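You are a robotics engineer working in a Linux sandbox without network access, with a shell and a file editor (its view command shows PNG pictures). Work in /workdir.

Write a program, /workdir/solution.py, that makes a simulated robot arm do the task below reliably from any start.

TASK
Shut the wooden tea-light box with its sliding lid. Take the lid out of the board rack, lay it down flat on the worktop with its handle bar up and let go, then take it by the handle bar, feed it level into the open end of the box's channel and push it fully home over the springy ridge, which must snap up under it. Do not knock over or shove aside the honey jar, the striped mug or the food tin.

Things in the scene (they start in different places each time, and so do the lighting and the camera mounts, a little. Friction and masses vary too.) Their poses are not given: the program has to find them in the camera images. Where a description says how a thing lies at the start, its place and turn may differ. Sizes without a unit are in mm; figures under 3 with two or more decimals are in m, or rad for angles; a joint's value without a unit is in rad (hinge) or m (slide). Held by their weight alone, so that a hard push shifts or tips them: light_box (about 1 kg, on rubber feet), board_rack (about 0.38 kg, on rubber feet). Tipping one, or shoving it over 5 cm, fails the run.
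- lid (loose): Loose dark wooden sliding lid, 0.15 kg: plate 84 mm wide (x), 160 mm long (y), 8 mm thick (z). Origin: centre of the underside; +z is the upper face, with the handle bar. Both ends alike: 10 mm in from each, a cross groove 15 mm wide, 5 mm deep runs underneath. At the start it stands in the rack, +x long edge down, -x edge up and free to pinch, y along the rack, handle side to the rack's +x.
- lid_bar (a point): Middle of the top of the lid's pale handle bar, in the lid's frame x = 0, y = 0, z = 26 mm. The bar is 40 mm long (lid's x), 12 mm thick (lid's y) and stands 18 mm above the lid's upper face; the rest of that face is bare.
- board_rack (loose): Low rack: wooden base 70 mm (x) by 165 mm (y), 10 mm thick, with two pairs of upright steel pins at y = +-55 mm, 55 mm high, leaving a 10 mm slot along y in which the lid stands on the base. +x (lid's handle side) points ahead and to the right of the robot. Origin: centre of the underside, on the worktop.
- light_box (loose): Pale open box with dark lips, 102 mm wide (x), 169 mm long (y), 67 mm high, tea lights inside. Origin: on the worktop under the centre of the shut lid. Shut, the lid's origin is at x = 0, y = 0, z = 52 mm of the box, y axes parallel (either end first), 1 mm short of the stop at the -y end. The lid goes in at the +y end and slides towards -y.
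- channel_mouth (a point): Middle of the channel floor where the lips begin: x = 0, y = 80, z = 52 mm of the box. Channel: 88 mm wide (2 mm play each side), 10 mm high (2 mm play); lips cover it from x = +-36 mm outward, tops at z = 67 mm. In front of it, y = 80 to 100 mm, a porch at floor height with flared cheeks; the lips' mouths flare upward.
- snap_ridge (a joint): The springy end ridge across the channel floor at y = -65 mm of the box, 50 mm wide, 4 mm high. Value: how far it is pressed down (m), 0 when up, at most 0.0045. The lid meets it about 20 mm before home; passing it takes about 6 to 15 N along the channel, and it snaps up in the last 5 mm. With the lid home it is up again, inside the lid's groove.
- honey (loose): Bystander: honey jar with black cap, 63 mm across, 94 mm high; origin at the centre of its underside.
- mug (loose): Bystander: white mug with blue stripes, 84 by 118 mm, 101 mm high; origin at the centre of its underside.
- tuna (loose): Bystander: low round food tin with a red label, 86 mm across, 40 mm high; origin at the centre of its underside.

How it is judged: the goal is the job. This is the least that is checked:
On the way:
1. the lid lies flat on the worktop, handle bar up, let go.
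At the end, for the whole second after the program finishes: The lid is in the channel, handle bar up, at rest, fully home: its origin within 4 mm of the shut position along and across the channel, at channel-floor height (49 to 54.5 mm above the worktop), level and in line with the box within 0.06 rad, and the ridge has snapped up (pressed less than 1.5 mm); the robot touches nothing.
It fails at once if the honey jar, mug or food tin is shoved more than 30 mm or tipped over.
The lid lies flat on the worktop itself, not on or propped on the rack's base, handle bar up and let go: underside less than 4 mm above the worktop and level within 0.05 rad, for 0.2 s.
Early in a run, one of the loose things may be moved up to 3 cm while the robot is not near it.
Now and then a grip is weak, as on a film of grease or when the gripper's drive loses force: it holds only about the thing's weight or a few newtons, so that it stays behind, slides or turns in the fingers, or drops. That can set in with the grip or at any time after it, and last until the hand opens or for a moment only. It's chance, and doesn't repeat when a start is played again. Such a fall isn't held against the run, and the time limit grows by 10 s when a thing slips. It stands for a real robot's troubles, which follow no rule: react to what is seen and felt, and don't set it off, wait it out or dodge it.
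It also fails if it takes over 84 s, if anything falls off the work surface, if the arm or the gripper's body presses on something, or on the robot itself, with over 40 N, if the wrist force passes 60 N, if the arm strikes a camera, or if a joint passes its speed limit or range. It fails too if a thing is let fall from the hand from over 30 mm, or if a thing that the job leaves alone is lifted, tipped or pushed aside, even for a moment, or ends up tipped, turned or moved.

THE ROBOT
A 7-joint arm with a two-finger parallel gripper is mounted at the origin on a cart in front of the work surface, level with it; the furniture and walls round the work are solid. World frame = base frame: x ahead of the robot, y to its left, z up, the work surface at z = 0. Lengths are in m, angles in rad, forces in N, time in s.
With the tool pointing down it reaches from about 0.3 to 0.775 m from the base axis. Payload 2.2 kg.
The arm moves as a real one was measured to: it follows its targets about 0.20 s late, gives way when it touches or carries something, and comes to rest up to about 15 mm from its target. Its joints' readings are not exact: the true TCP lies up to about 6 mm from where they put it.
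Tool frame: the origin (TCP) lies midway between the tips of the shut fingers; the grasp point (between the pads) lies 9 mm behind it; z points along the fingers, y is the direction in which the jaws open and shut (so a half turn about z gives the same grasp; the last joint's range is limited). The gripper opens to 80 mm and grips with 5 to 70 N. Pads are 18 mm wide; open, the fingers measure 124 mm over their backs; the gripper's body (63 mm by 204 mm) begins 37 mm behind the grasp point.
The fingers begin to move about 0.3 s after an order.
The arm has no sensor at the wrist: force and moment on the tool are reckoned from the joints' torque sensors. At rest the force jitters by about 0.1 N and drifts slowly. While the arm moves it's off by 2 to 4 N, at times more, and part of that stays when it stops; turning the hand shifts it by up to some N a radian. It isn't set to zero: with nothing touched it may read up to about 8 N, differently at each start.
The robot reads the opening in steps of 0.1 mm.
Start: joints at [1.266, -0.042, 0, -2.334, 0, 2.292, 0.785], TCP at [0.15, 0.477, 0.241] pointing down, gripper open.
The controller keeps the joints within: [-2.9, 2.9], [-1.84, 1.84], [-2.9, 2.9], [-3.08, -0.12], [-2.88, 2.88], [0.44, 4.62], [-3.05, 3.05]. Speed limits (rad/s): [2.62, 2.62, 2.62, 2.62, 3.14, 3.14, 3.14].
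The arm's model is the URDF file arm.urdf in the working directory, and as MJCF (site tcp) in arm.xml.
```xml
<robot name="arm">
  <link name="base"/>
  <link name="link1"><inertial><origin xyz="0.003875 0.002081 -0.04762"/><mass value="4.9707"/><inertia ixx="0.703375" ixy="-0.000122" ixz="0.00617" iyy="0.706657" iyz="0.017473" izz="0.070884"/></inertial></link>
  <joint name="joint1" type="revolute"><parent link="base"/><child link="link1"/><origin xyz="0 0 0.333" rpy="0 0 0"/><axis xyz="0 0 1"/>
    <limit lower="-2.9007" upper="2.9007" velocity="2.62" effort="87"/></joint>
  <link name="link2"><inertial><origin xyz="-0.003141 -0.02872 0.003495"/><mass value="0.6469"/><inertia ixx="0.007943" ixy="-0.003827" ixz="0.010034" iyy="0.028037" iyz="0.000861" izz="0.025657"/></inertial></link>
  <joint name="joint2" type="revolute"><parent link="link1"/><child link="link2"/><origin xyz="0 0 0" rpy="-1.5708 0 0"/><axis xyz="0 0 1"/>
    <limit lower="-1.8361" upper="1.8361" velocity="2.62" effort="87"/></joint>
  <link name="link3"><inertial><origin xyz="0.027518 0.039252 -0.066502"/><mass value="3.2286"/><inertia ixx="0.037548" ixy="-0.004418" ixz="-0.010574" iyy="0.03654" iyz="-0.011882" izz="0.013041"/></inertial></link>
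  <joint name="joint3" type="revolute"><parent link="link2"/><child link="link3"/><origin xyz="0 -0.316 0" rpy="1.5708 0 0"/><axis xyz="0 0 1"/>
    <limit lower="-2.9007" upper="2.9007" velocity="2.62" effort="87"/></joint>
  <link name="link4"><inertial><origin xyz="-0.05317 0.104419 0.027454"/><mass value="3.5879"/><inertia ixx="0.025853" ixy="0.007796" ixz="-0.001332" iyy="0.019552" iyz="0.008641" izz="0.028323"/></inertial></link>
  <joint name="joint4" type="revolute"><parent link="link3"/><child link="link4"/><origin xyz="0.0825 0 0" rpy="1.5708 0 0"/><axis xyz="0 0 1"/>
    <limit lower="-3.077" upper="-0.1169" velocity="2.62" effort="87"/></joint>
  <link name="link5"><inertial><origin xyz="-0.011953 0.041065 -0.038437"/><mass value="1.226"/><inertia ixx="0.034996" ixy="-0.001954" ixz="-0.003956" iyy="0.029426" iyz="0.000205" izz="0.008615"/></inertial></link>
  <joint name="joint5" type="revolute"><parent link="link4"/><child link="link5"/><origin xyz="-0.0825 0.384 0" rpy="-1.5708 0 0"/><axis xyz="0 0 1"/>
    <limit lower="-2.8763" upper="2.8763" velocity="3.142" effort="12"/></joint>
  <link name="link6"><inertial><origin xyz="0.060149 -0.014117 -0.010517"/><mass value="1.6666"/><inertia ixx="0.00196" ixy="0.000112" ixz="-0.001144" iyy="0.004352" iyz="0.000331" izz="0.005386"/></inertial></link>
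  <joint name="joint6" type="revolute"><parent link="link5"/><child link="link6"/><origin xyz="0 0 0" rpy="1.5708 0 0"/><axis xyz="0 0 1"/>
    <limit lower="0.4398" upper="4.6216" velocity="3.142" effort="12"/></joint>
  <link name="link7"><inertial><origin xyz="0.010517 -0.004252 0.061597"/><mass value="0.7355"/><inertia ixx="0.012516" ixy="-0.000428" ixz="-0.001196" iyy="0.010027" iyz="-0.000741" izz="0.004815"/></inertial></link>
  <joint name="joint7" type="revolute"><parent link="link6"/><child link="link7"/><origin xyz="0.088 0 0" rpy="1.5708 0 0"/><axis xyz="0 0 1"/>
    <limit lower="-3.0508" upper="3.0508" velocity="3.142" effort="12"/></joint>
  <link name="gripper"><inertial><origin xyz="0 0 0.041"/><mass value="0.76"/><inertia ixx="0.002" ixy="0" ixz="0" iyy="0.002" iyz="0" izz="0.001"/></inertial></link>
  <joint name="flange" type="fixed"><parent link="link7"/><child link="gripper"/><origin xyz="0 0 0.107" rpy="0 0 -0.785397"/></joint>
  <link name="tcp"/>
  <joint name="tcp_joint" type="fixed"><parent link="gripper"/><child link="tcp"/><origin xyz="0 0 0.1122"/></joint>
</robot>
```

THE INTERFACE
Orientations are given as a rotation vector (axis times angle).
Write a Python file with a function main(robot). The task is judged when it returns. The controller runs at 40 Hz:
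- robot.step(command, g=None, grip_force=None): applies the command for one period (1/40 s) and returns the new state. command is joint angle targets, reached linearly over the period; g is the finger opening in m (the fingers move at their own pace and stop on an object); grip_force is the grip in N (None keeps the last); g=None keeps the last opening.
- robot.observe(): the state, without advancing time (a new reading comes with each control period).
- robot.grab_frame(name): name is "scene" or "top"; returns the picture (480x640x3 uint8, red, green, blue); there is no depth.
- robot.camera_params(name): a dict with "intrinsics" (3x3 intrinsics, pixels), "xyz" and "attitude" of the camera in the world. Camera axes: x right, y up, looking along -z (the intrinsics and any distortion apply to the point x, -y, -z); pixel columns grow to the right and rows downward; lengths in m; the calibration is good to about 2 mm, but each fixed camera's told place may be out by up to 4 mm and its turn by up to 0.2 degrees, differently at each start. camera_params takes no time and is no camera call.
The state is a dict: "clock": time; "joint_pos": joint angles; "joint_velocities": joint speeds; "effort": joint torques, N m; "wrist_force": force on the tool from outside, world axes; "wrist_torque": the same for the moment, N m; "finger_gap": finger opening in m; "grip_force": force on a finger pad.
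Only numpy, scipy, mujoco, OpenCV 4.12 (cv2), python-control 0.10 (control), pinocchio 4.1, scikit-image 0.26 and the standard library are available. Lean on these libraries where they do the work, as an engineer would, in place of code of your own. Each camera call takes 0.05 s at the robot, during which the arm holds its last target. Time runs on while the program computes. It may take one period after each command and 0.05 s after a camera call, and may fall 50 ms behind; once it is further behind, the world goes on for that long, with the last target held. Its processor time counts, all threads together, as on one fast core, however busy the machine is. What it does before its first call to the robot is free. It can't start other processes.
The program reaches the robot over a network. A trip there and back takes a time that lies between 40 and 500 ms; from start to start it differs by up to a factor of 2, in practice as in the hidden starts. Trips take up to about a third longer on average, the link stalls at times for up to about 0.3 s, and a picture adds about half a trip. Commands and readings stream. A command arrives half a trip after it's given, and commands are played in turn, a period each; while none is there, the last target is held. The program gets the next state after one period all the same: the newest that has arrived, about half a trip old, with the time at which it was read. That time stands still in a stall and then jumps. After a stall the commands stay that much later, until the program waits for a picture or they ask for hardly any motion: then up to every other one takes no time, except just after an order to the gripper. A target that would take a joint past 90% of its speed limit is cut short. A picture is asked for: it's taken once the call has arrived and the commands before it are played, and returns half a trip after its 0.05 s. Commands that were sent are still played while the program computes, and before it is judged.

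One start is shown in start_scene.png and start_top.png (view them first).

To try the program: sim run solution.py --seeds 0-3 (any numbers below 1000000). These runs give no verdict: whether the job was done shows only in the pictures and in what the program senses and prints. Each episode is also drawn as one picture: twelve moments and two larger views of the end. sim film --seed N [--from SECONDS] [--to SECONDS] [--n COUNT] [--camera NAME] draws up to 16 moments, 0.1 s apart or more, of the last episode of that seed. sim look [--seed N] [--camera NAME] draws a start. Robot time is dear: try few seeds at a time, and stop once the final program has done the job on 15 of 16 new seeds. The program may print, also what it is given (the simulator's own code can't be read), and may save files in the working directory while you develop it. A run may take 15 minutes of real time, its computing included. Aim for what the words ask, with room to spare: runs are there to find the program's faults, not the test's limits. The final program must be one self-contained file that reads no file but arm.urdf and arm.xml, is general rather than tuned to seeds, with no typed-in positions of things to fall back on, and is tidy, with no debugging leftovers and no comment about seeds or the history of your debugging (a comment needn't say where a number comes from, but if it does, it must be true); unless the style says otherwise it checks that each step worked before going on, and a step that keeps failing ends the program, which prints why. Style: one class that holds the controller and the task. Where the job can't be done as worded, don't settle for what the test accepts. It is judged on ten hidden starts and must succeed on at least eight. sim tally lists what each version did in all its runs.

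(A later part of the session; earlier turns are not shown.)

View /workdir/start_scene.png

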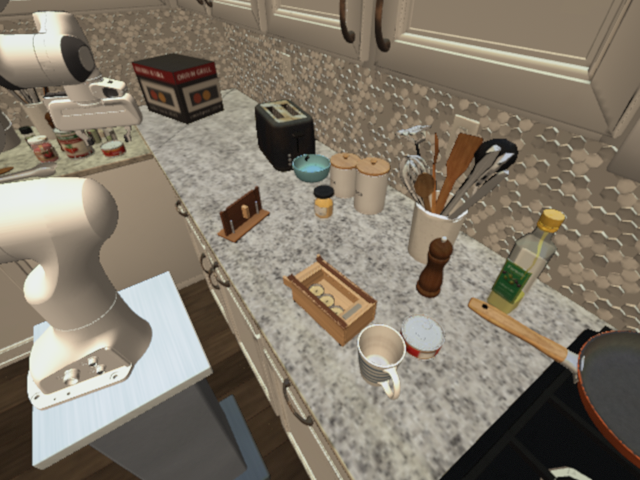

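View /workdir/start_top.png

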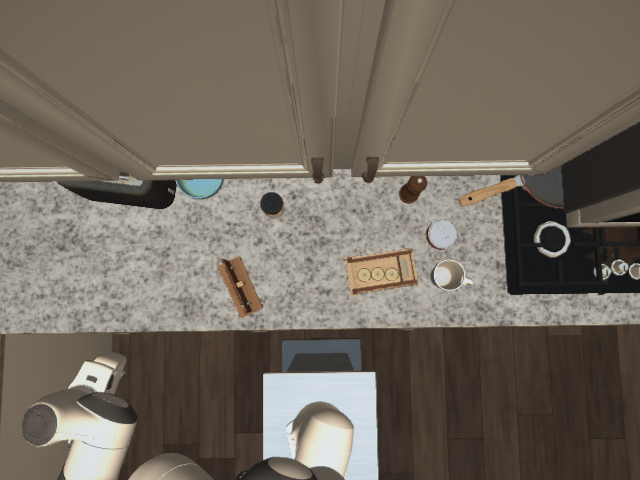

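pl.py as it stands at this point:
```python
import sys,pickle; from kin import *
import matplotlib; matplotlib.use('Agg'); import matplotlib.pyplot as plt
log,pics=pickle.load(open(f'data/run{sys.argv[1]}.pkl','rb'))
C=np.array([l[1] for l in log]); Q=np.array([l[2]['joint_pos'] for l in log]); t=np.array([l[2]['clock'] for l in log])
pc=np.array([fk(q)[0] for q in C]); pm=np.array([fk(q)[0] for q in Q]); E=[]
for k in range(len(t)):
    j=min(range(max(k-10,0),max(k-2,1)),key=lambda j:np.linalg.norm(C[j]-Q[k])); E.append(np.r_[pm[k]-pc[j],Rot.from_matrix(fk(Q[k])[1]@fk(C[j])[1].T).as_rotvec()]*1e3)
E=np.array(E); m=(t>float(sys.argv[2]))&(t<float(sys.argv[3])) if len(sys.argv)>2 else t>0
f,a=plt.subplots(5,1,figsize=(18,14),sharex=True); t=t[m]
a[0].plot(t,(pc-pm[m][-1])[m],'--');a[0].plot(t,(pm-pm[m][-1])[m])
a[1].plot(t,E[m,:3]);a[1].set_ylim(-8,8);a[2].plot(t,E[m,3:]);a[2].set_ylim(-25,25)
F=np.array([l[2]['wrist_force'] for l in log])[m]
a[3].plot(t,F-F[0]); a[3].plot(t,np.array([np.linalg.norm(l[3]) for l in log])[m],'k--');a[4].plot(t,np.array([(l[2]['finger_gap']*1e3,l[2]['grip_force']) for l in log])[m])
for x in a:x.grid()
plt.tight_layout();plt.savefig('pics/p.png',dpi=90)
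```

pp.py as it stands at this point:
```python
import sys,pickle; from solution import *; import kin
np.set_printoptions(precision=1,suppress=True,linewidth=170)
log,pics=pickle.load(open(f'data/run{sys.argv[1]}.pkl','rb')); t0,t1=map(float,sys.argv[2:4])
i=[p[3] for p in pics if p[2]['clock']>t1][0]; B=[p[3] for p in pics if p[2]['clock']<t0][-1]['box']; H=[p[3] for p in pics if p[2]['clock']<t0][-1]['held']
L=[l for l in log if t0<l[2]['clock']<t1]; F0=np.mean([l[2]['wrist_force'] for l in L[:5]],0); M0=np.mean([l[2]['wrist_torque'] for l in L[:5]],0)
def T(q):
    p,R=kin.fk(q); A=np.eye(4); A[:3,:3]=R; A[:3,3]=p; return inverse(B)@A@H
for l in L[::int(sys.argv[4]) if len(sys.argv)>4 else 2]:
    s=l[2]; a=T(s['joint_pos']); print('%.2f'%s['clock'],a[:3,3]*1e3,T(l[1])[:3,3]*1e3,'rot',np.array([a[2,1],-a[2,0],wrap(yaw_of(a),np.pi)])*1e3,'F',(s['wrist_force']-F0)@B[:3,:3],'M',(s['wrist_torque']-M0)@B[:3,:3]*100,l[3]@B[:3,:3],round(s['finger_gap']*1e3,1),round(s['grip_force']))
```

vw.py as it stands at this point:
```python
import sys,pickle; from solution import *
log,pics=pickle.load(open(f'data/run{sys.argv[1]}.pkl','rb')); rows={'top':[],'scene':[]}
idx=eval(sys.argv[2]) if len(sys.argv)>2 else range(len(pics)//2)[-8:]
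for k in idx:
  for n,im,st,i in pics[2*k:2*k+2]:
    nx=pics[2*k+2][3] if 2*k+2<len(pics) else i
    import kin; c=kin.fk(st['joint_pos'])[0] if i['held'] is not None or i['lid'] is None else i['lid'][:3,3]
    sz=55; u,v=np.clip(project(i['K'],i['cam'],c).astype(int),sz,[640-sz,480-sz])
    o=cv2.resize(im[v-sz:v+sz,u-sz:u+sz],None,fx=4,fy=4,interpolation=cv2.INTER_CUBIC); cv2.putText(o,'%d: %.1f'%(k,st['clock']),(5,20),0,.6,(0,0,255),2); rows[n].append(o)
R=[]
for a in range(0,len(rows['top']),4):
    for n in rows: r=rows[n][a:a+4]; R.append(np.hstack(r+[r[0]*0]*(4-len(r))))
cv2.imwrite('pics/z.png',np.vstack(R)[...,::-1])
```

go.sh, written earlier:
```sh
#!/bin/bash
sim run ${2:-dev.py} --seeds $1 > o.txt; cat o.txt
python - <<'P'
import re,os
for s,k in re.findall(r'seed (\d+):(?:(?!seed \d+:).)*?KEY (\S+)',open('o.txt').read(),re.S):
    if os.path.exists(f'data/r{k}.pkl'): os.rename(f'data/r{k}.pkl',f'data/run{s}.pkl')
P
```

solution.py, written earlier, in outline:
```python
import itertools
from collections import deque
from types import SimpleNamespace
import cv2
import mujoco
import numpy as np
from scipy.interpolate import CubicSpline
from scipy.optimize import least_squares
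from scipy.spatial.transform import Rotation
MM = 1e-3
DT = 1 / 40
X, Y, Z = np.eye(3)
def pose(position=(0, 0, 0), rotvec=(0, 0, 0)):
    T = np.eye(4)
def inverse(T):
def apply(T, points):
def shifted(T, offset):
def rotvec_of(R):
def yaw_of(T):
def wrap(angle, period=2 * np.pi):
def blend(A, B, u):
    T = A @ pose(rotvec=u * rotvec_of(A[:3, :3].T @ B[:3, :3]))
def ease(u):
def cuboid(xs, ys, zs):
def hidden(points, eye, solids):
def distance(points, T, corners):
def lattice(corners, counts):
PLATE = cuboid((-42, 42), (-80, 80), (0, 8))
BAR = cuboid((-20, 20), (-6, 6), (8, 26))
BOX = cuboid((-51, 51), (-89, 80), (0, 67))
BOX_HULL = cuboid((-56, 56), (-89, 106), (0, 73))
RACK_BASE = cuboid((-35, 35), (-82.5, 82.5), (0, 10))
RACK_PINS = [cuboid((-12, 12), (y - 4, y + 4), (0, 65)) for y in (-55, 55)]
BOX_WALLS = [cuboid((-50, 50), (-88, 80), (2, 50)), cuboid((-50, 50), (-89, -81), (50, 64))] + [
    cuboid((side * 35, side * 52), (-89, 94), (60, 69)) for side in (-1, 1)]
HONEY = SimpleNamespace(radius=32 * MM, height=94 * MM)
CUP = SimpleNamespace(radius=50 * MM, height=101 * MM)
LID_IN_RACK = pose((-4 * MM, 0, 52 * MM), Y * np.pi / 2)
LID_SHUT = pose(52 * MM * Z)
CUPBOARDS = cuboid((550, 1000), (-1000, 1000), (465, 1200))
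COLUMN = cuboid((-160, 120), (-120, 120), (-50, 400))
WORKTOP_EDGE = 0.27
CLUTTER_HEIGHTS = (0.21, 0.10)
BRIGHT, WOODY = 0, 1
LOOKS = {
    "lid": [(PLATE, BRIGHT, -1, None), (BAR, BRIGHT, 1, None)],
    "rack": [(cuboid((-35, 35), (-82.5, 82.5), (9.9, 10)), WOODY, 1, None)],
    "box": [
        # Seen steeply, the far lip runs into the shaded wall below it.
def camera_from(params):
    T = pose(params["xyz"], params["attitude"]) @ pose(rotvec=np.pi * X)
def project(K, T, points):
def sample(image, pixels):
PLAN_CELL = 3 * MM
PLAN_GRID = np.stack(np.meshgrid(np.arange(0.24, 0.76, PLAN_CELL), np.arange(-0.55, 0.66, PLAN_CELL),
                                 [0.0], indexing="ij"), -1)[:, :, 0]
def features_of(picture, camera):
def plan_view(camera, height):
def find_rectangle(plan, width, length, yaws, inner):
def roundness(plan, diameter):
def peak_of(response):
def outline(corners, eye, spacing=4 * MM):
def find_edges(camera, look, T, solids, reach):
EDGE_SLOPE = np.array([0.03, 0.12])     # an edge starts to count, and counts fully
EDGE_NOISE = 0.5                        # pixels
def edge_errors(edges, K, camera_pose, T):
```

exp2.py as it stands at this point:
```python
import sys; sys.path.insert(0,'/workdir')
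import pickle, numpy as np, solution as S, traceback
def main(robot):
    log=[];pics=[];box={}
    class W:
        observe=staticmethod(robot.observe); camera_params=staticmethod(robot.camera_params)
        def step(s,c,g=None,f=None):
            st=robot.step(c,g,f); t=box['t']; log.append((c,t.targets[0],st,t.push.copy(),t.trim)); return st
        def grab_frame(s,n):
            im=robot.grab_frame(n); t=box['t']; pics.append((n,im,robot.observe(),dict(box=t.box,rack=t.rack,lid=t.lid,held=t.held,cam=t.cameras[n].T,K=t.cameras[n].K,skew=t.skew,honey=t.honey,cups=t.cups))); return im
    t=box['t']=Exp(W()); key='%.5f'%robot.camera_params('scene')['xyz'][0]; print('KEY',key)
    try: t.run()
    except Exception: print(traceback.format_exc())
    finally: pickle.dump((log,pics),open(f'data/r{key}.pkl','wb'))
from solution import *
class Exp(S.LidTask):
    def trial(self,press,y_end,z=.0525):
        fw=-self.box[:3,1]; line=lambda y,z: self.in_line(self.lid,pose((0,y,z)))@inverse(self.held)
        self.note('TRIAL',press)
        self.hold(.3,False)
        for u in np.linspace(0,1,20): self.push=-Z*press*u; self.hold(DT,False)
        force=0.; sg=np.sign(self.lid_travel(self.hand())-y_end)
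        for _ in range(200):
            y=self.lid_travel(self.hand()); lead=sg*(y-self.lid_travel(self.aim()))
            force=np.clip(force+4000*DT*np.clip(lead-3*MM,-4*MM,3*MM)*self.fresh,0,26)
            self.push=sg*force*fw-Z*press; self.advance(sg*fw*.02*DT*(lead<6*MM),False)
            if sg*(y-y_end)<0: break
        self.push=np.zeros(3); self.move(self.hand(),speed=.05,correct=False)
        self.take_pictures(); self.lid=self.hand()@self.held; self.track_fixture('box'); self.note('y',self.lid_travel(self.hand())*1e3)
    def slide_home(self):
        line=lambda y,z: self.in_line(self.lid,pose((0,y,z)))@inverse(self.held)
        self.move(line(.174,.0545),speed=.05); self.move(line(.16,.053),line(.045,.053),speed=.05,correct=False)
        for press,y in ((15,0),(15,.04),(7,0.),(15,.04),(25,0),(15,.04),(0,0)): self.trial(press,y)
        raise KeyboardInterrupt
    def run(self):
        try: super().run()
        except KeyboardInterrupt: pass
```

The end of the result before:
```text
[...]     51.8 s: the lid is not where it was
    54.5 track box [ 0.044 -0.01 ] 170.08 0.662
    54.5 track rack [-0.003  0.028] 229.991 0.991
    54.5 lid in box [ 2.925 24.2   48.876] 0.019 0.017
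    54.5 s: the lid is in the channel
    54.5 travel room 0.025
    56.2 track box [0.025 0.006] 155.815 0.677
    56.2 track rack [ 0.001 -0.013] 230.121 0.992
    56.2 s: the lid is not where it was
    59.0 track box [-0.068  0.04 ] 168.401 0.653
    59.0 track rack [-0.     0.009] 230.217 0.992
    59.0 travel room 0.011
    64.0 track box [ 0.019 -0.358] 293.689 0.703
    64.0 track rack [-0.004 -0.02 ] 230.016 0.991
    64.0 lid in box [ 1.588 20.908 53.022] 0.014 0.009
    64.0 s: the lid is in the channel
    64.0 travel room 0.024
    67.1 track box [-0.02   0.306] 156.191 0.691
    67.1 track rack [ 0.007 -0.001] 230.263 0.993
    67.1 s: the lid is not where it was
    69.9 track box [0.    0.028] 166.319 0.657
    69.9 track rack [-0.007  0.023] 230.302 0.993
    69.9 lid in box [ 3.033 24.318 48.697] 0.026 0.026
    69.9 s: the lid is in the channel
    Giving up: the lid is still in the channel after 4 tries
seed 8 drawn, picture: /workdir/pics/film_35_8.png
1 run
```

```bash
cd /workdir; sed -i 's/^from solution import \*/from solution import pose,inverse,Z,DT,MM/' exp2.py; ./go.sh 8 exp2.py | grep -v "lid guess" | tail -24; python pl.py 8 30 70
```

View /workdir/pics/p.png

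```text
    30.9 line up 1.358 [ -0.211 182.761  54.864] [ 0.09   0.149 -0.128]
    34.3 TRIAL 15
    38.6 track box [  0.769 -17.914] 141.43 0.786
    38.6 y 17.567
    38.6 TRIAL 15
    41.8 track box [ 0.032 -0.441] 221.645 0.843
    41.8 y 45.459
    41.8 TRIAL 7
    45.5 track box [ -0.123 -15.565] 135.528 0.761
    45.5 y 15.279
    45.5 TRIAL 15
    48.4 track box [-0.217 -0.497] 202.734 0.834
    48.4 y 42.767
    48.4 TRIAL 25
    53.1 track box [ 0.171 -4.36 ] 115.199 0.738
    53.1 y -2.405
    53.1 TRIAL 15
    57.9 track box [-1.11  26.014] 56.121 0.271
    57.9 y 44.835
    57.9 TRIAL 0
    62.3 track box [-1.32   2.827] 113.173 0.73
    62.3 y -4.174
seed 8 drawn, picture: /workdir/pics/film_36_8.png
1 run
```

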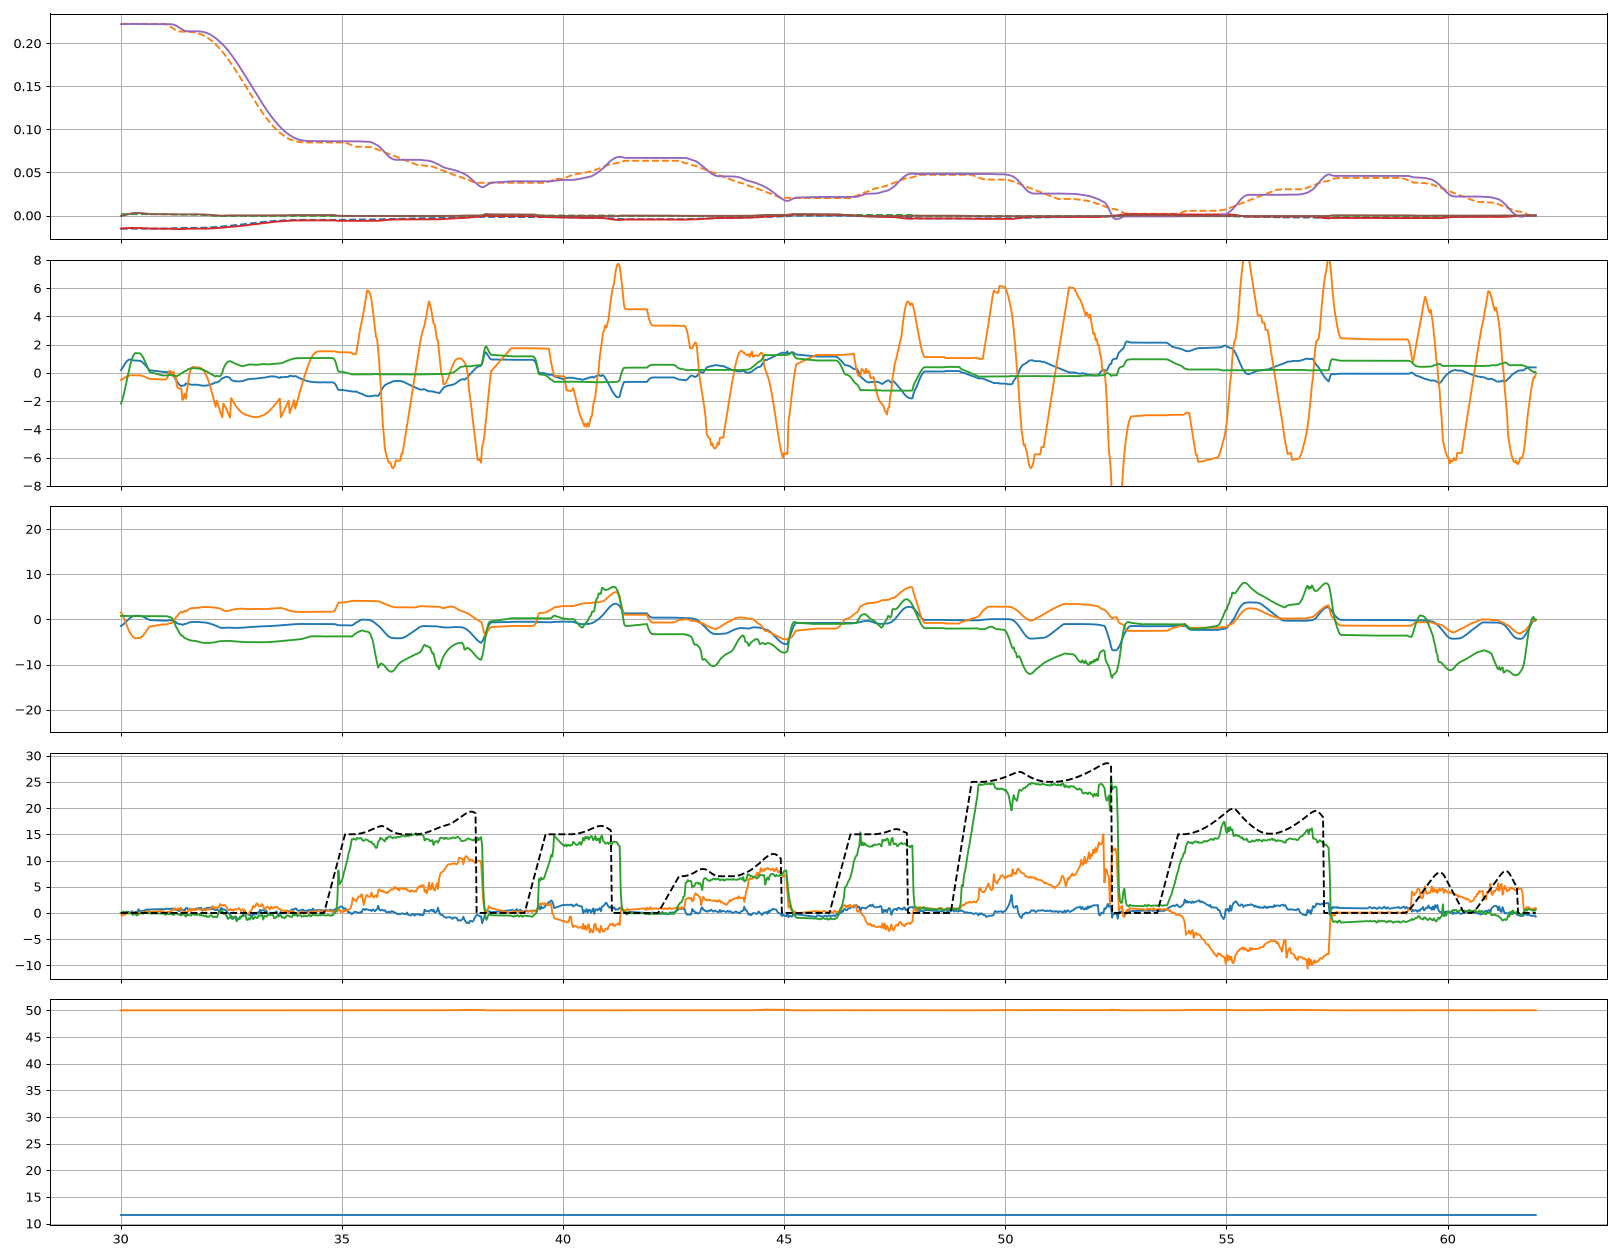

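```bash
cd /workdir; python - <<'E'
s=open('exp2.py').read()
a=s.index('class Exp'); 
s=s[:a]+'''class Exp(S.LidTask):
    def trial(self,press,amp,y_end,z=.052):
        fw=-self.box[:3,1]; line=lambda y: self.in_line(self.lid,pose((0,y,z)))@inverse(self.held)
        self.note('TRIAL',press,amp)
        self.move(line(self.lid_travel(self.hand())),speed=.05,correct=False)
        for u in np.linspace(0,1,16): self.push=-Z*press*u; self.hold(DT,False)
        force=2.; sg=np.sign(self.lid_travel(self.hand())-y_end); q=self.targets[0]; ys=S.deque([self.lid_travel(self.hand())]*11,11); ya=ys[-1]
        for k in range(240):
            y=self.lid_travel(self.hand()); ys.append(y); v=sg*(ys[0]-ys[-1])/.25
            force=np.clip(force+DT*np.interp(v,(.004,.012,.03),(6,0,-10)),0,22)
            self.push=sg*force*fw-Z*press; ya+=.3*(y-ya)
            q=self.ik(line(ya),q)
            self.servo(q+np.eye(7)[6]*amp*np.sin(2*np.pi*k/10),False)
            if sg*(y-y_end)<0 or (sg>0 and y<.003 and v<.002): break
        self.servo(q,False); self.push=np.zeros(3); self.hold(.2,False)
        self.take_pictures(); self.lid=self.hand()@self.held; self.track_fixture('box'); self.note('y',self.lid_travel(self.hand())*1e3,force)
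    def slide_home(self):
        line=lambda y,z: self.in_line(self.lid,pose((0,y,z)))@inverse(self.held)
        self.move(line(.174,.0545),speed=.05); self.move(line(.16,.053),line(.028,.053),speed=.05,correct=False)
        for a in ((25,.018,.009),(25,.018,.026),(15,.018,.009),(25,.018,.026),(25,.026,.009),(25,.018,.026),(32,.018,.009),(25,.018,-.004)): self.trial(*a)
        raise KeyboardInterrupt
    def run(self):
        try: super().run()
        except KeyboardInterrupt: pass
'''
open('exp2.py','w').write(s)
E
./go.sh 8 exp2.py | grep -v "lid guess" | tail -27; python pl.py 8 33 70
```

View /workdir/pics/p.png

```text
    31.1 line up 1.436 [5.60000e-02 1.84777e+02 5.35440e+01] [ 0.211 -0.253 -0.224]
    34.9 TRIAL 25 0.018
    39.0 track box [ 0.091 -1.022] 115.792 0.724
    39.0 y 0.473 13.28
    39.0 TRIAL 25 0.018
    44.4 track box [-0.455 26.503] 117.25 0.737
    44.4 y -0.653 13.962
    44.4 TRIAL 15 0.018
    47.8 track box [ 0.065 14.106] 116.181 0.745
    47.8 y -3.421 10.828
    47.8 TRIAL 25 0.018
    53.1 track box [ 0.057 30.082] 113.801 0.72
    53.1 y -1.824 15.693
    53.1 TRIAL 25 0.026
    57.0 track box [-0.292 10.623] 113.59 0.71
    57.0 y -0.357 13.954
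    57.0 TRIAL 25 0.018
    62.3 track box [-0.142 27.701] 114.407 0.711
    62.3 y -1.343 13.456
    62.3 TRIAL 32 0.018
    66.6 track box [-0.566 10.54 ] 117.206 0.728
    66.6 y -0.782 16.398
    66.6 TRIAL 25 0.018
    67.9 track box [0.157 0.255] 115.349 0.721
    67.9 y -0.623 2.15
seed 8 drawn, picture: /workdir/pics/film_37_8.png
1 run
```

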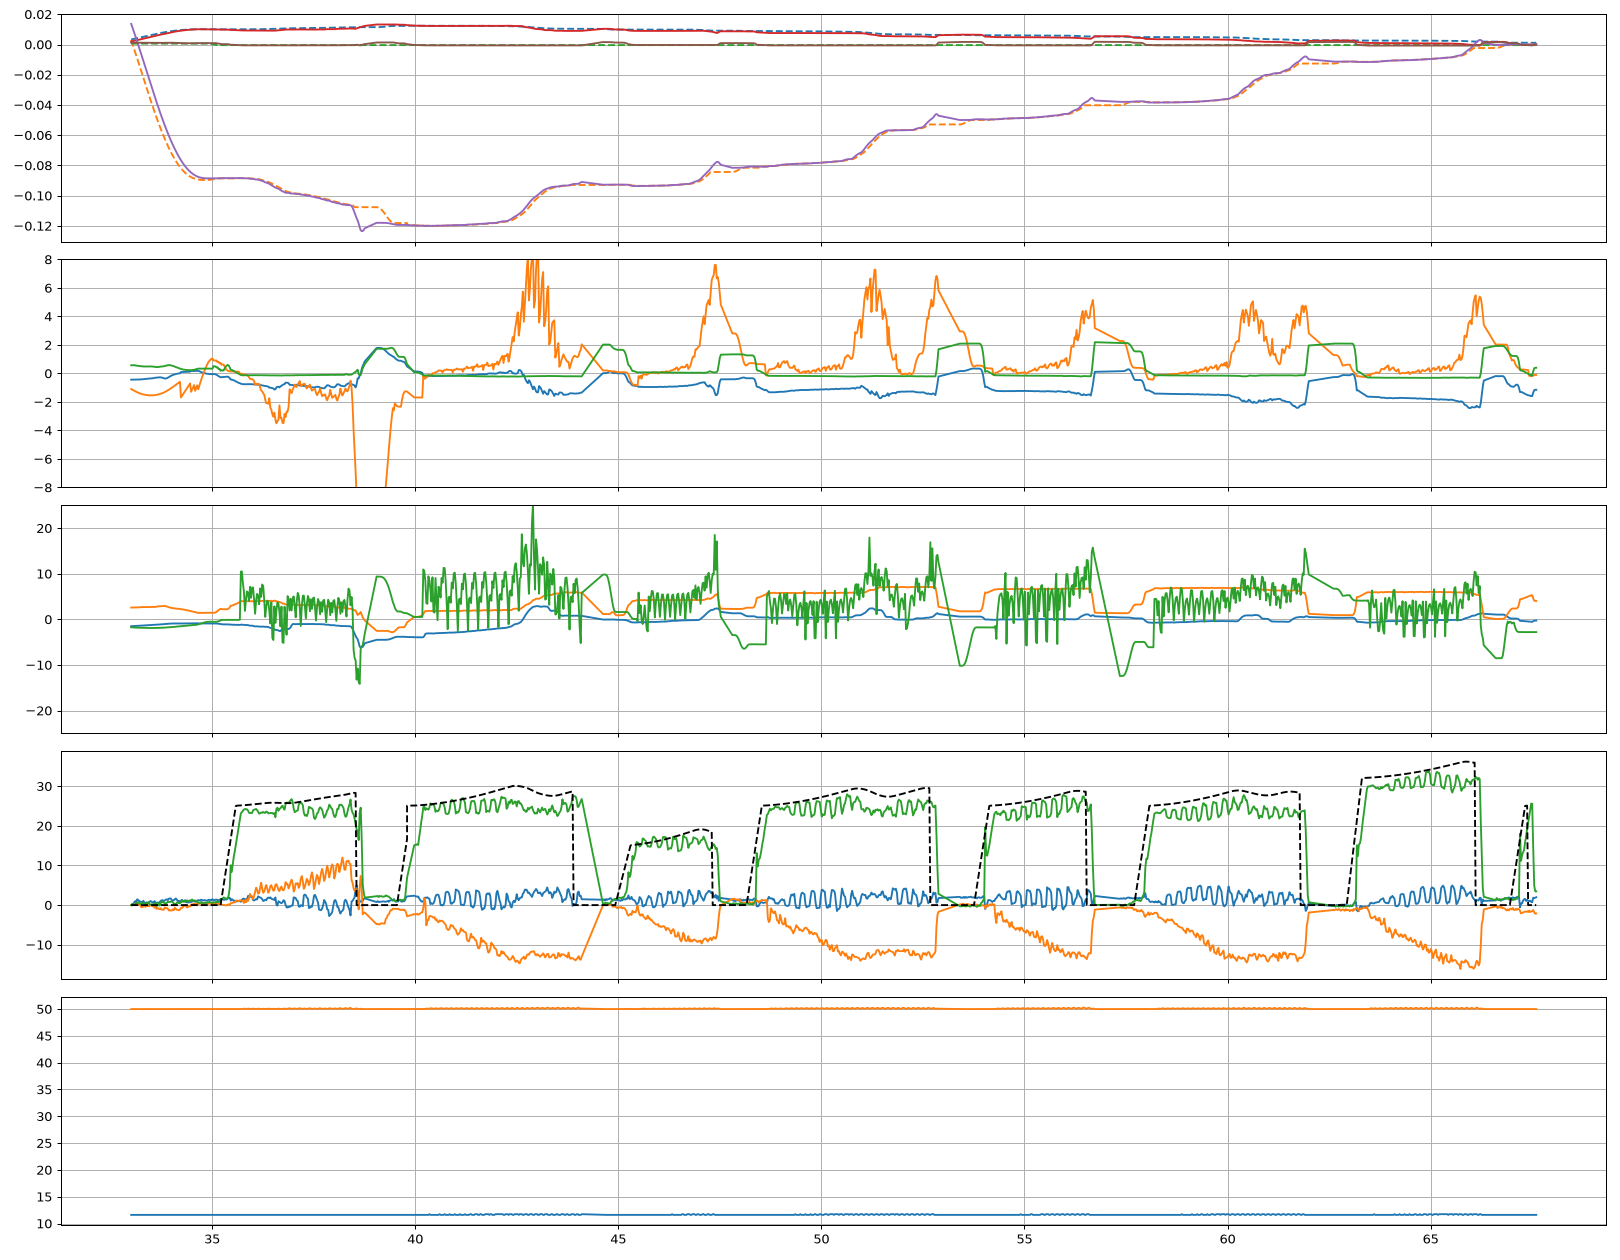

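```bash
cd /workdir; python pp.py 8 35.0 39.0 1 | awk 'NR>25 && (NR%3==0 || NR>110)' | cut -c1-170; python vw.py 8 "[7,8,9]"
```

View /workdir/pics/z.png

```text
35.66 [-1.  28.4 52.8] [-0.4 28.5 52.8] rot [-4.9  7.8  2.7] F [-0.2  0.7 19.3] M [18.5 32.8  1.9] [ -0.   -2.4 -25. ] 11.6 50
35.73 [-1.1 28.4 52.7] [-0.3 28.4 52.8] rot [-4.9  8.   2.7] F [ 0.   0.8 22.8] M [17.9 26.9  1.4] [ -0.   -2.9 -25. ] 11.6 50
35.81 [-1.2 28.4 52.7] [-0.3 28.3 52.8] rot [ -5.    7.9 -12.5] F [ 0.1  0.9 23.6] M [27.9 33.7 14.6] [ -0.   -3.3 -25. ] 11.6 50
35.88 [-1.1 28.3 52.7] [-0.4 28.4 52.8] rot [-4.9  8.1  8.7] F [ 1.   0.7 23.2] M [ 15.9  20.7 -25.9] [ -0.   -3.8 -25. ] 11.6 50
35.96 [-1.1 28.  52.8] [-0.4 28.2 52.8] rot [-5.   8.2 18.1] F [ 1.   1.9 22.6] M [39.3 13.3 -5.4] [ -0.   -4.2 -25. ] 11.6 50
36.03 [-1.2 27.9 52.7] [-0.3 28.  52.8] rot [ -5.3   8.  -10. ] F [-0.   2.  23.4] M [34.8 33.6 15.3] [ -0.   -4.7 -25. ] 11.6 50
36.11 [-1.2 27.6 52.8] [-0.3 27.8 52.8] rot [-5.2  8.  -2.2] F [ 0.3  3.5 23.3] M [ 53.6  31.  -36.4] [ -0.   -5.1 -25. ] 11.6 50
36.18 [-1.2 26.9 52.7] [-0.4 27.6 52.8] rot [-5.1  8.3 20.1] F [ 0.9  4.1 22.5] M [ 76.4  12.2 -17. ] [ -0.   -5.6 -25. ] 11.6 50
36.26 [-1.4 26.4 52.7] [-0.3 26.9 52.8] rot [-5.3  8.1 -0.5] F [-0.1  2.8 22.8] M [42.  26.2 18.2] [ -0.  -6. -25.] 11.6 50
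36.33 [-1.5 25.5 52.7] [-0.3 26.3 52.8] rot [ -5.4   8.  -11.5] F [ 0.2  4.8 22.9] M [ 94.1  20.1 -12.5] [ -0.   -6.3 -25. ] 11.6 50
36.41 [-1.5 24.6 52.7] [-0.4 25.7 52.8] rot [-5.3  8.3 15.3] F [ 0.7  3.3 22.5] M [ 68.7  12.1 -18.2] [ -0.   -6.4 -25. ] 11.6 50
36.48 [-1.6 23.5 52.7] [-0.3 24.6 52.8] rot [-5.5  8.3  9.3] F [ 0.4  4.  22.5] M [73.  13.1 19.2] [ -0.   -6.5 -25. ] 11.6 50
36.56 [-1.8 22.2 52.7] [-0.3 23.5 52.8] rot [ -6.1   8.1 -15.1] F [ 0.9  4.8 21.5] M [ 96.6 -12.6  16.2] [ -0.   -6.5 -25. ] 11.6 50
36.63 [-1.6 21.4 52.7] [-0.4 22.5 52.8] rot [-6.1  8.1  6.2] F [-0.1  3.6 23.1] M [ 66.   24.2 -25.1] [ -0.   -6.4 -25. ] 11.6 50
36.71 [-1.4 20.  52.7] [-0.4 21.4 52.8] rot [-5.9  8.  16.2] F [-0.5  4.4 24.1] M [102.   31.5  11.4] [ -0.   -6.3 -25. ] 11.6 50
36.78 [-1.4 19.  52.7] [-0.3 20.2 52.8] rot [ -5.9   7.5 -11.6] F [ 0.   4.  23.4] M [100.2  19.7  27.2] [ -0.   -6.1 -25. ] 11.6 50
36.86 [-1.3 18.8 52.7] [-0.3 19.3 52.8] rot [-5.9  7.4 -2.7] F [-1.6  5.1 25.1] M [118.9  50.3 -19.8] [ -0.   -6.1 -25. ] 11.6 50
36.93 [-1.2 18.2 52.7] [-0.4 18.9 52.8] rot [-5.3  7.6 17.9] F [-1.2  5.7 25.8] M [138.1  49.8 -17.4] [ -0.   -6.1 -25. ] 11.6 50
37.01 [-1.3 18.3 52.7] [-0.3 18.4 52.8] rot [-4.8  7.3 -2.8] F [ 0.8  3.1 23.7] M [71.3 10.  36.1] [ -0.   -6.4 -25. ] 11.6 50
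37.08 [-1.3 18.  52.7] [-0.3 18.2 52.8] rot [ -4.9   7.1 -10.5] F [ 0.2  5.1 23.1] M [111.3  13.1   7.9] [ -0.   -6.8 -25. ] 11.6 50
37.16 [-1.2 17.7 52.7] [-0.4 18.1 52.8] rot [-4.7  7.4 15.9] F [-1.4  4.8 25.1] M [105.7  53.5 -27.6] [ -0.   -7.3 -25. ] 11.6 50
37.23 [-1.3 17.4 52.7] [-0.3 17.7 52.8] rot [-4.7  7.3  7.9] F [-1.2  5.8 24.5] M [129.7  44.3  20. ] [ -0.   -7.7 -25. ] 11.6 50
37.31 [-1.4 17.1 52.7] [-0.3 17.4 52.8] rot [ -4.9   7.1 -14.1] F [ 1.5  5.3 22. ] M [127.  -10.1  27.2] [ -0.   -8.2 -25. ] 11.6 50
37.38 [-1.3 16.8 52.7] [-0.4 17.2 52.8] rot [-4.7  7.3  7.3] F [-1.7  4.9 24.1] M [101.3  48.5 -29.7] [ -0.   -8.6 -25. ] 11.6 50
37.46 [-1.4 16.2 52.7] [-0.4 16.8 52.8] rot [-4.7  7.4 15.7] F [-1.1  8.1 23.7] M [176.3  36.   -4.1] [ -0.  -9. -25.] 11.6 50
37.53 [-1.5 16.  52.8] [-0.3 16.3 52.8] rot [ -4.9   7.1 -11.7] F [ 1.6  4.7 21. ] M [111.1 -15.5  32.9] [ -0.   -9.4 -25. ] 11.6 50
37.61 [-1.4 15.5 52.8] [-0.3 15.9 52.8] rot [-4.8  7.1 -3.3] F [-0.2  6.7 22.6] M [152.6  16.3 -17.6] [ -0.   -9.8 -25. ] 11.6 50
37.68 [-1.4 14.7 52.8] [-0.4 15.5 52.8] rot [-4.7  7.3 17.1] F [-2.   8.  23.8] M [176.6  48.5 -15.3] [ -0.  -10.1 -25. ] 11.6 50
37.76 [-1.6 14.4 52.7] [-0.3 14.8 52.8] rot [-4.9  7.1 -3.5] F [ 0.4  5.8 21.4] M [115.5 -16.7  38.1] [ -0.  -10.4 -25. ] 11.6 50
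37.78 [-1.5 14.1 52.8] [-0.3 14.6 52.8] rot [ -5.    6.9 -12.2] F [-0.   6.5 21.7] M [138.6  -8.4  32.4] [ -0.  -10.5 -25. ] 11.6 50
37.81 [-1.5 13.8 52.8] [-0.3 14.5 52.8] rot [ -5.    6.8 -14.9] F [-0.5  8.3 22.4] M [175.1   5.6  28.2] [ -0.  -10.6 -25. ] 11.6 50
37.83 [-1.4 13.7 52.8] [-0.3 14.3 52.8] rot [ -5.    6.8 -11.9] F [-1.7  9.8 23.2] M [205.3  27.5   7.8] [ -0.  -10.7 -25. ] 11.6 50
37.86 [-1.4 13.6 52.8] [-0.3 14.1 52.8] rot [-5.   6.9 -3.5] F [-1.9  8.6 23.5] M [180.1  33.  -17.5] [ -0.  -10.8 -25. ] 11.6 50
37.88 [-1.3 13.5 52.8] [-0.4 14.  52.8] rot [-4.9  7.   6.4] F [-3.6  7.  24.6] M [147.5  64.7 -27.5] [ -0.  -10.9 -25. ] 11.6 50
37.91 [-1.3 13.2 52.8] [-0.4 13.9 52.8] rot [-4.9  7.  14.3] F [-3.2  8.1 24.3] M [168.2  63.  -23.2] [ -0.  -10.9 -25. ] 11.6 50
37.93 [-1.4 12.9 52.8] [-0.4 13.7 52.8] rot [-4.9  7.1 17. ] F [-2.8  9.5 23.8] M [197.7  53.9 -14.8] [ -0. -11. -25.] 11.6 50
37.96 [-1.4 12.6 52.8] [-0.4 13.5 52.8] rot [-4.9  7.1 14.9] F [-2.3 10.2 23.5] M [216.1  39.3   1.9] [ -0.  -11.1 -25. ] 11.6 50
37.98 [-1.5 12.5 52.8] [-0.3 13.2 52.8] rot [-5.   7.   6.8] F [-0.9  9.4 22.4] M [195.2  16.6  22.3] [ -0.  -11.2 -25. ] 11.6 50
38.01 [-1.5 12.5 52.8] [-0.3 12.9 52.8] rot [-5.1  6.9 -3.6] F [ 0.2  6.4 21.6] M [137.1  -9.6  41.6] [ -0.  -11.3 -25. ] 11.6 50
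38.03 [-1.5 12.3 52.8] [-0.3 12.8 52.8] rot [ -5.2   6.7 -12. ] F [ 0.5  7.4 21.5] M [155.2  -6.6  32.5] [ -0.  -11.4 -25. ] 11.6 50
38.06 [-1.4 12.  52.8] [-0.3 12.6 52.8] rot [ -5.2   6.6 -14.7] F [ 0.1  9.4 22.3] M [192.4   5.8  24.9] [ -0.  -11.5 -25. ] 11.6 50
38.08 [-1.3 11.8 52.8] [-0.3 12.4 52.8] rot [ -5.2   6.5 -11.6] F [-1.  10.2 23.6] M [222.6  33.5   4.5] [ -0.  -11.5 -25. ] 11.6 50
38.11 [-1.3 11.8 52.8] [-0.3 12.3 52.8] rot [-5.2  6.6 -3.1] F [-1.1 10.  23.5] M [203.2  32.2 -23. ] [ -0.  -11.6 -25. ] 11.6 50
38.13 [-1.2 11.7 52.8] [-0.4 12.2 52.8] rot [-5.1  6.7  6.9] F [-2.2  8.2 24.7] M [165.2  61.5 -35.8] [ -0.  -11.7 -25. ] 11.6 50
38.16 [-1.3 11.4 52.8] [-0.4 12.1 52.8] rot [-5.1  6.8 14.6] F [-2.8  9.3 24.6] M [189.6  64.  -29.2] [ -0.  -11.8 -25. ] 11.6 50
38.18 [-1.3 11.1 52.8] [-0.4 11.9 52.8] rot [-5.1  6.9 17.1] F [-2.2 10.6 24.6] M [226.1  55.4 -21.3] [ -0.  -11.9 -25. ] 11.6 50
38.21 [-1.3 10.9 52.8] [-0.4 11.6 52.8] rot [-5.1  6.8 15. ] F [-1.9 11.9 24.3] M [250.4  46.4  -7.8] [ -0. -12. -25.] 11.6 50
38.23 [-1.3 10.9 52.8] [-0.3 11.4 52.8] rot [-5.2  6.7  6.8] F [-1.6 10.5 23.9] M [225.3  43.3  19.2] [ -0.  -12.1 -25. ] 11.6 50
38.26 [-1.4 10.9 52.8] [-0.3 11.2 52.8] rot [-5.3  6.7 -3.5] F [ 0.2  8.6 22.4] M [178.6   4.   38.4] [ -0.  -12.2 -25. ] 11.6 50
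38.28 [-1.4 10.9 52.8] [-0.3 11.1 52.8] rot [ -5.3   6.4 -11.6] F [ 0.7  8.6 21.6] M [177.8  -3.2  37.8] [ -0.  -12.3 -25. ] 11.6 50
38.31 [-1.3 10.7 52.8] [-0.3 11.  52.8] rot [ -5.4   6.3 -13.7] F [ 0.4 10.8 21.7] M [218.2  -1.5  32.5] [ -0.  -12.4 -25. ] 11.6 50
38.33 [-1.2 10.7 52.8] [-0.3 10.9 52.8] rot [ -5.4   6.4 -10. ] F [-0.4 10.8 22.9] M [219.3  20.4  11.3] [ -0.  -12.5 -25. ] 11.6 50
38.36 [-1.1 10.6 52.8] [-0.3 10.9 52.8] rot [-5.3  6.4 -1.1] F [-1.2 11.  24. ] M [228.2  38.7 -15.4] [ -0.  -12.7 -25. ] 11.6 50
38.38 [-1.1 10.5 52.8] [-0.4 10.8 52.8] rot [-5.3  6.5  9.2] F [-1.8 10.3 24.7] M [221.3  55.5 -37.7] [ -0.  -12.8 -25. ] 11.6 50
38.41 [-1.1 10.4 52.8] [-0.4 10.8 52.8] rot [-5.2  6.6 16.5] F [-3.2 10.3 26. ] M [223.   80.1 -38.5] [ -0. -13. -25.] 11.6 50
38.43 [-1.1  9.9 52.8] [-0.4 10.7 52.8] rot [-5.4  6.6 18.3] F [ 0.   6.  23.4] M [116.1  24.1 -10.1] [ -0.  -13.1 -25. ] 11.6 50
38.46 [-1.3  8.8 52.8] [-0.4 10.5 52.8] rot [-5.8  6.6 15.4] F [ 0.1  5.3 22.6] M [102.7  11.9  14.7] [ -0.  -13.2 -25. ] 11.6 50
38.48 [-1.4  7.3 52.9] [-0.3  9.9 52.8] rot [-6.4  6.5  6.7] F [ 0.5  3.9 22.2] M [84.7  2.5 25.2] [ -0.  -13.3 -25. ] 11.6 50
38.51 [-1.7  5.5 52.9] [-0.3  9.1 52.8] rot [-7.   6.3 -5.7] F [ 0.9  3.3 21.1] M [74.5 -0.8 21.4] [ -0.  -13.3 -25. ] 11.6 50
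38.53 [-1.9  3.7 53. ] [-0.3  9.1 52.8] rot [ -7.5   6.2 -16.8] F [ 3.   3.4 19.8] M [ 95.2 -63.7  31.3] [ -0.  -13.3 -25. ] 11.6 50
38.56 [-1.8  2.  53.1] [-0.3  9.1 52.8] rot [ -7.9   5.7 -21. ] F [ 3.9  3.4 18.4] M [ 82.7 -72.2  35.9] [0. 0. 0.] 11.6 50
38.58 [-1.5  0.4 53.1] [-0.3  9.1 52.8] rot [ -8.3   5.2 -18.6] F [ 2.4  3.  18.1] M [ 74.  -27.4  16.5] [0. 0. 0.] 11.6 50
38.61 [-1.6 -1.6 52.8] [-0.3  9.1 52.8] rot [ -8.9   5.6 -10.9] F [ 0.9 -1.4 15.7] M [-26.3   9.5   0.3] [0. 0. 0.] 11.6 50
38.63 [-1.5 -4.2 52.7] [-0.3  9.1 52.8] rot [-9.8  5.9 -0.8] F [-0.2  4.2 22.5] M [107.3  41.5  -6.3] [0. 0. 0.] 11.6 50
38.66 [-1.5 -6.1 52.8] [-0.3  9.1 52.8] rot [-9.9  6.3  6.9] F [ 0.   7.1 23.9] M [187.8  33.1   2.7] [0. 0. 0.] 11.6 50
38.68 [-1.2 -6.8 53. ] [-0.3  9.1 52.8] rot [-9.9  5.7  7.4] F [-0.1  4.  16. ] M [117.2  43.6  -8.3] [0. 0. 0.] 11.6 50
38.71 [-1.  -6.7 53.2] [-0.3  9.1 52.8] rot [-9.9  5.1  7.7] F [-0.5 -2.6  4.6] M [-24.8  23.8   2.3] [0. 0. 0.] 11.6 50
38.73 [-0.8 -6.  53.4] [-0.3  9.1 52.8] rot [-9.6  4.7  8.9] F [ 0.1 -2.3  2.4] M [-22.9  15.1   5.4] [0. 0. 0.] 11.6 50
38.76 [-0.5 -5.  53.5] [-0.3  9.1 52.8] rot [-9.1  4.4 10.2] F [ 0.2 -2.2  1.2] M [-15.3   5.8   7.9] [0. 0. 0.] 11.6 50
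```

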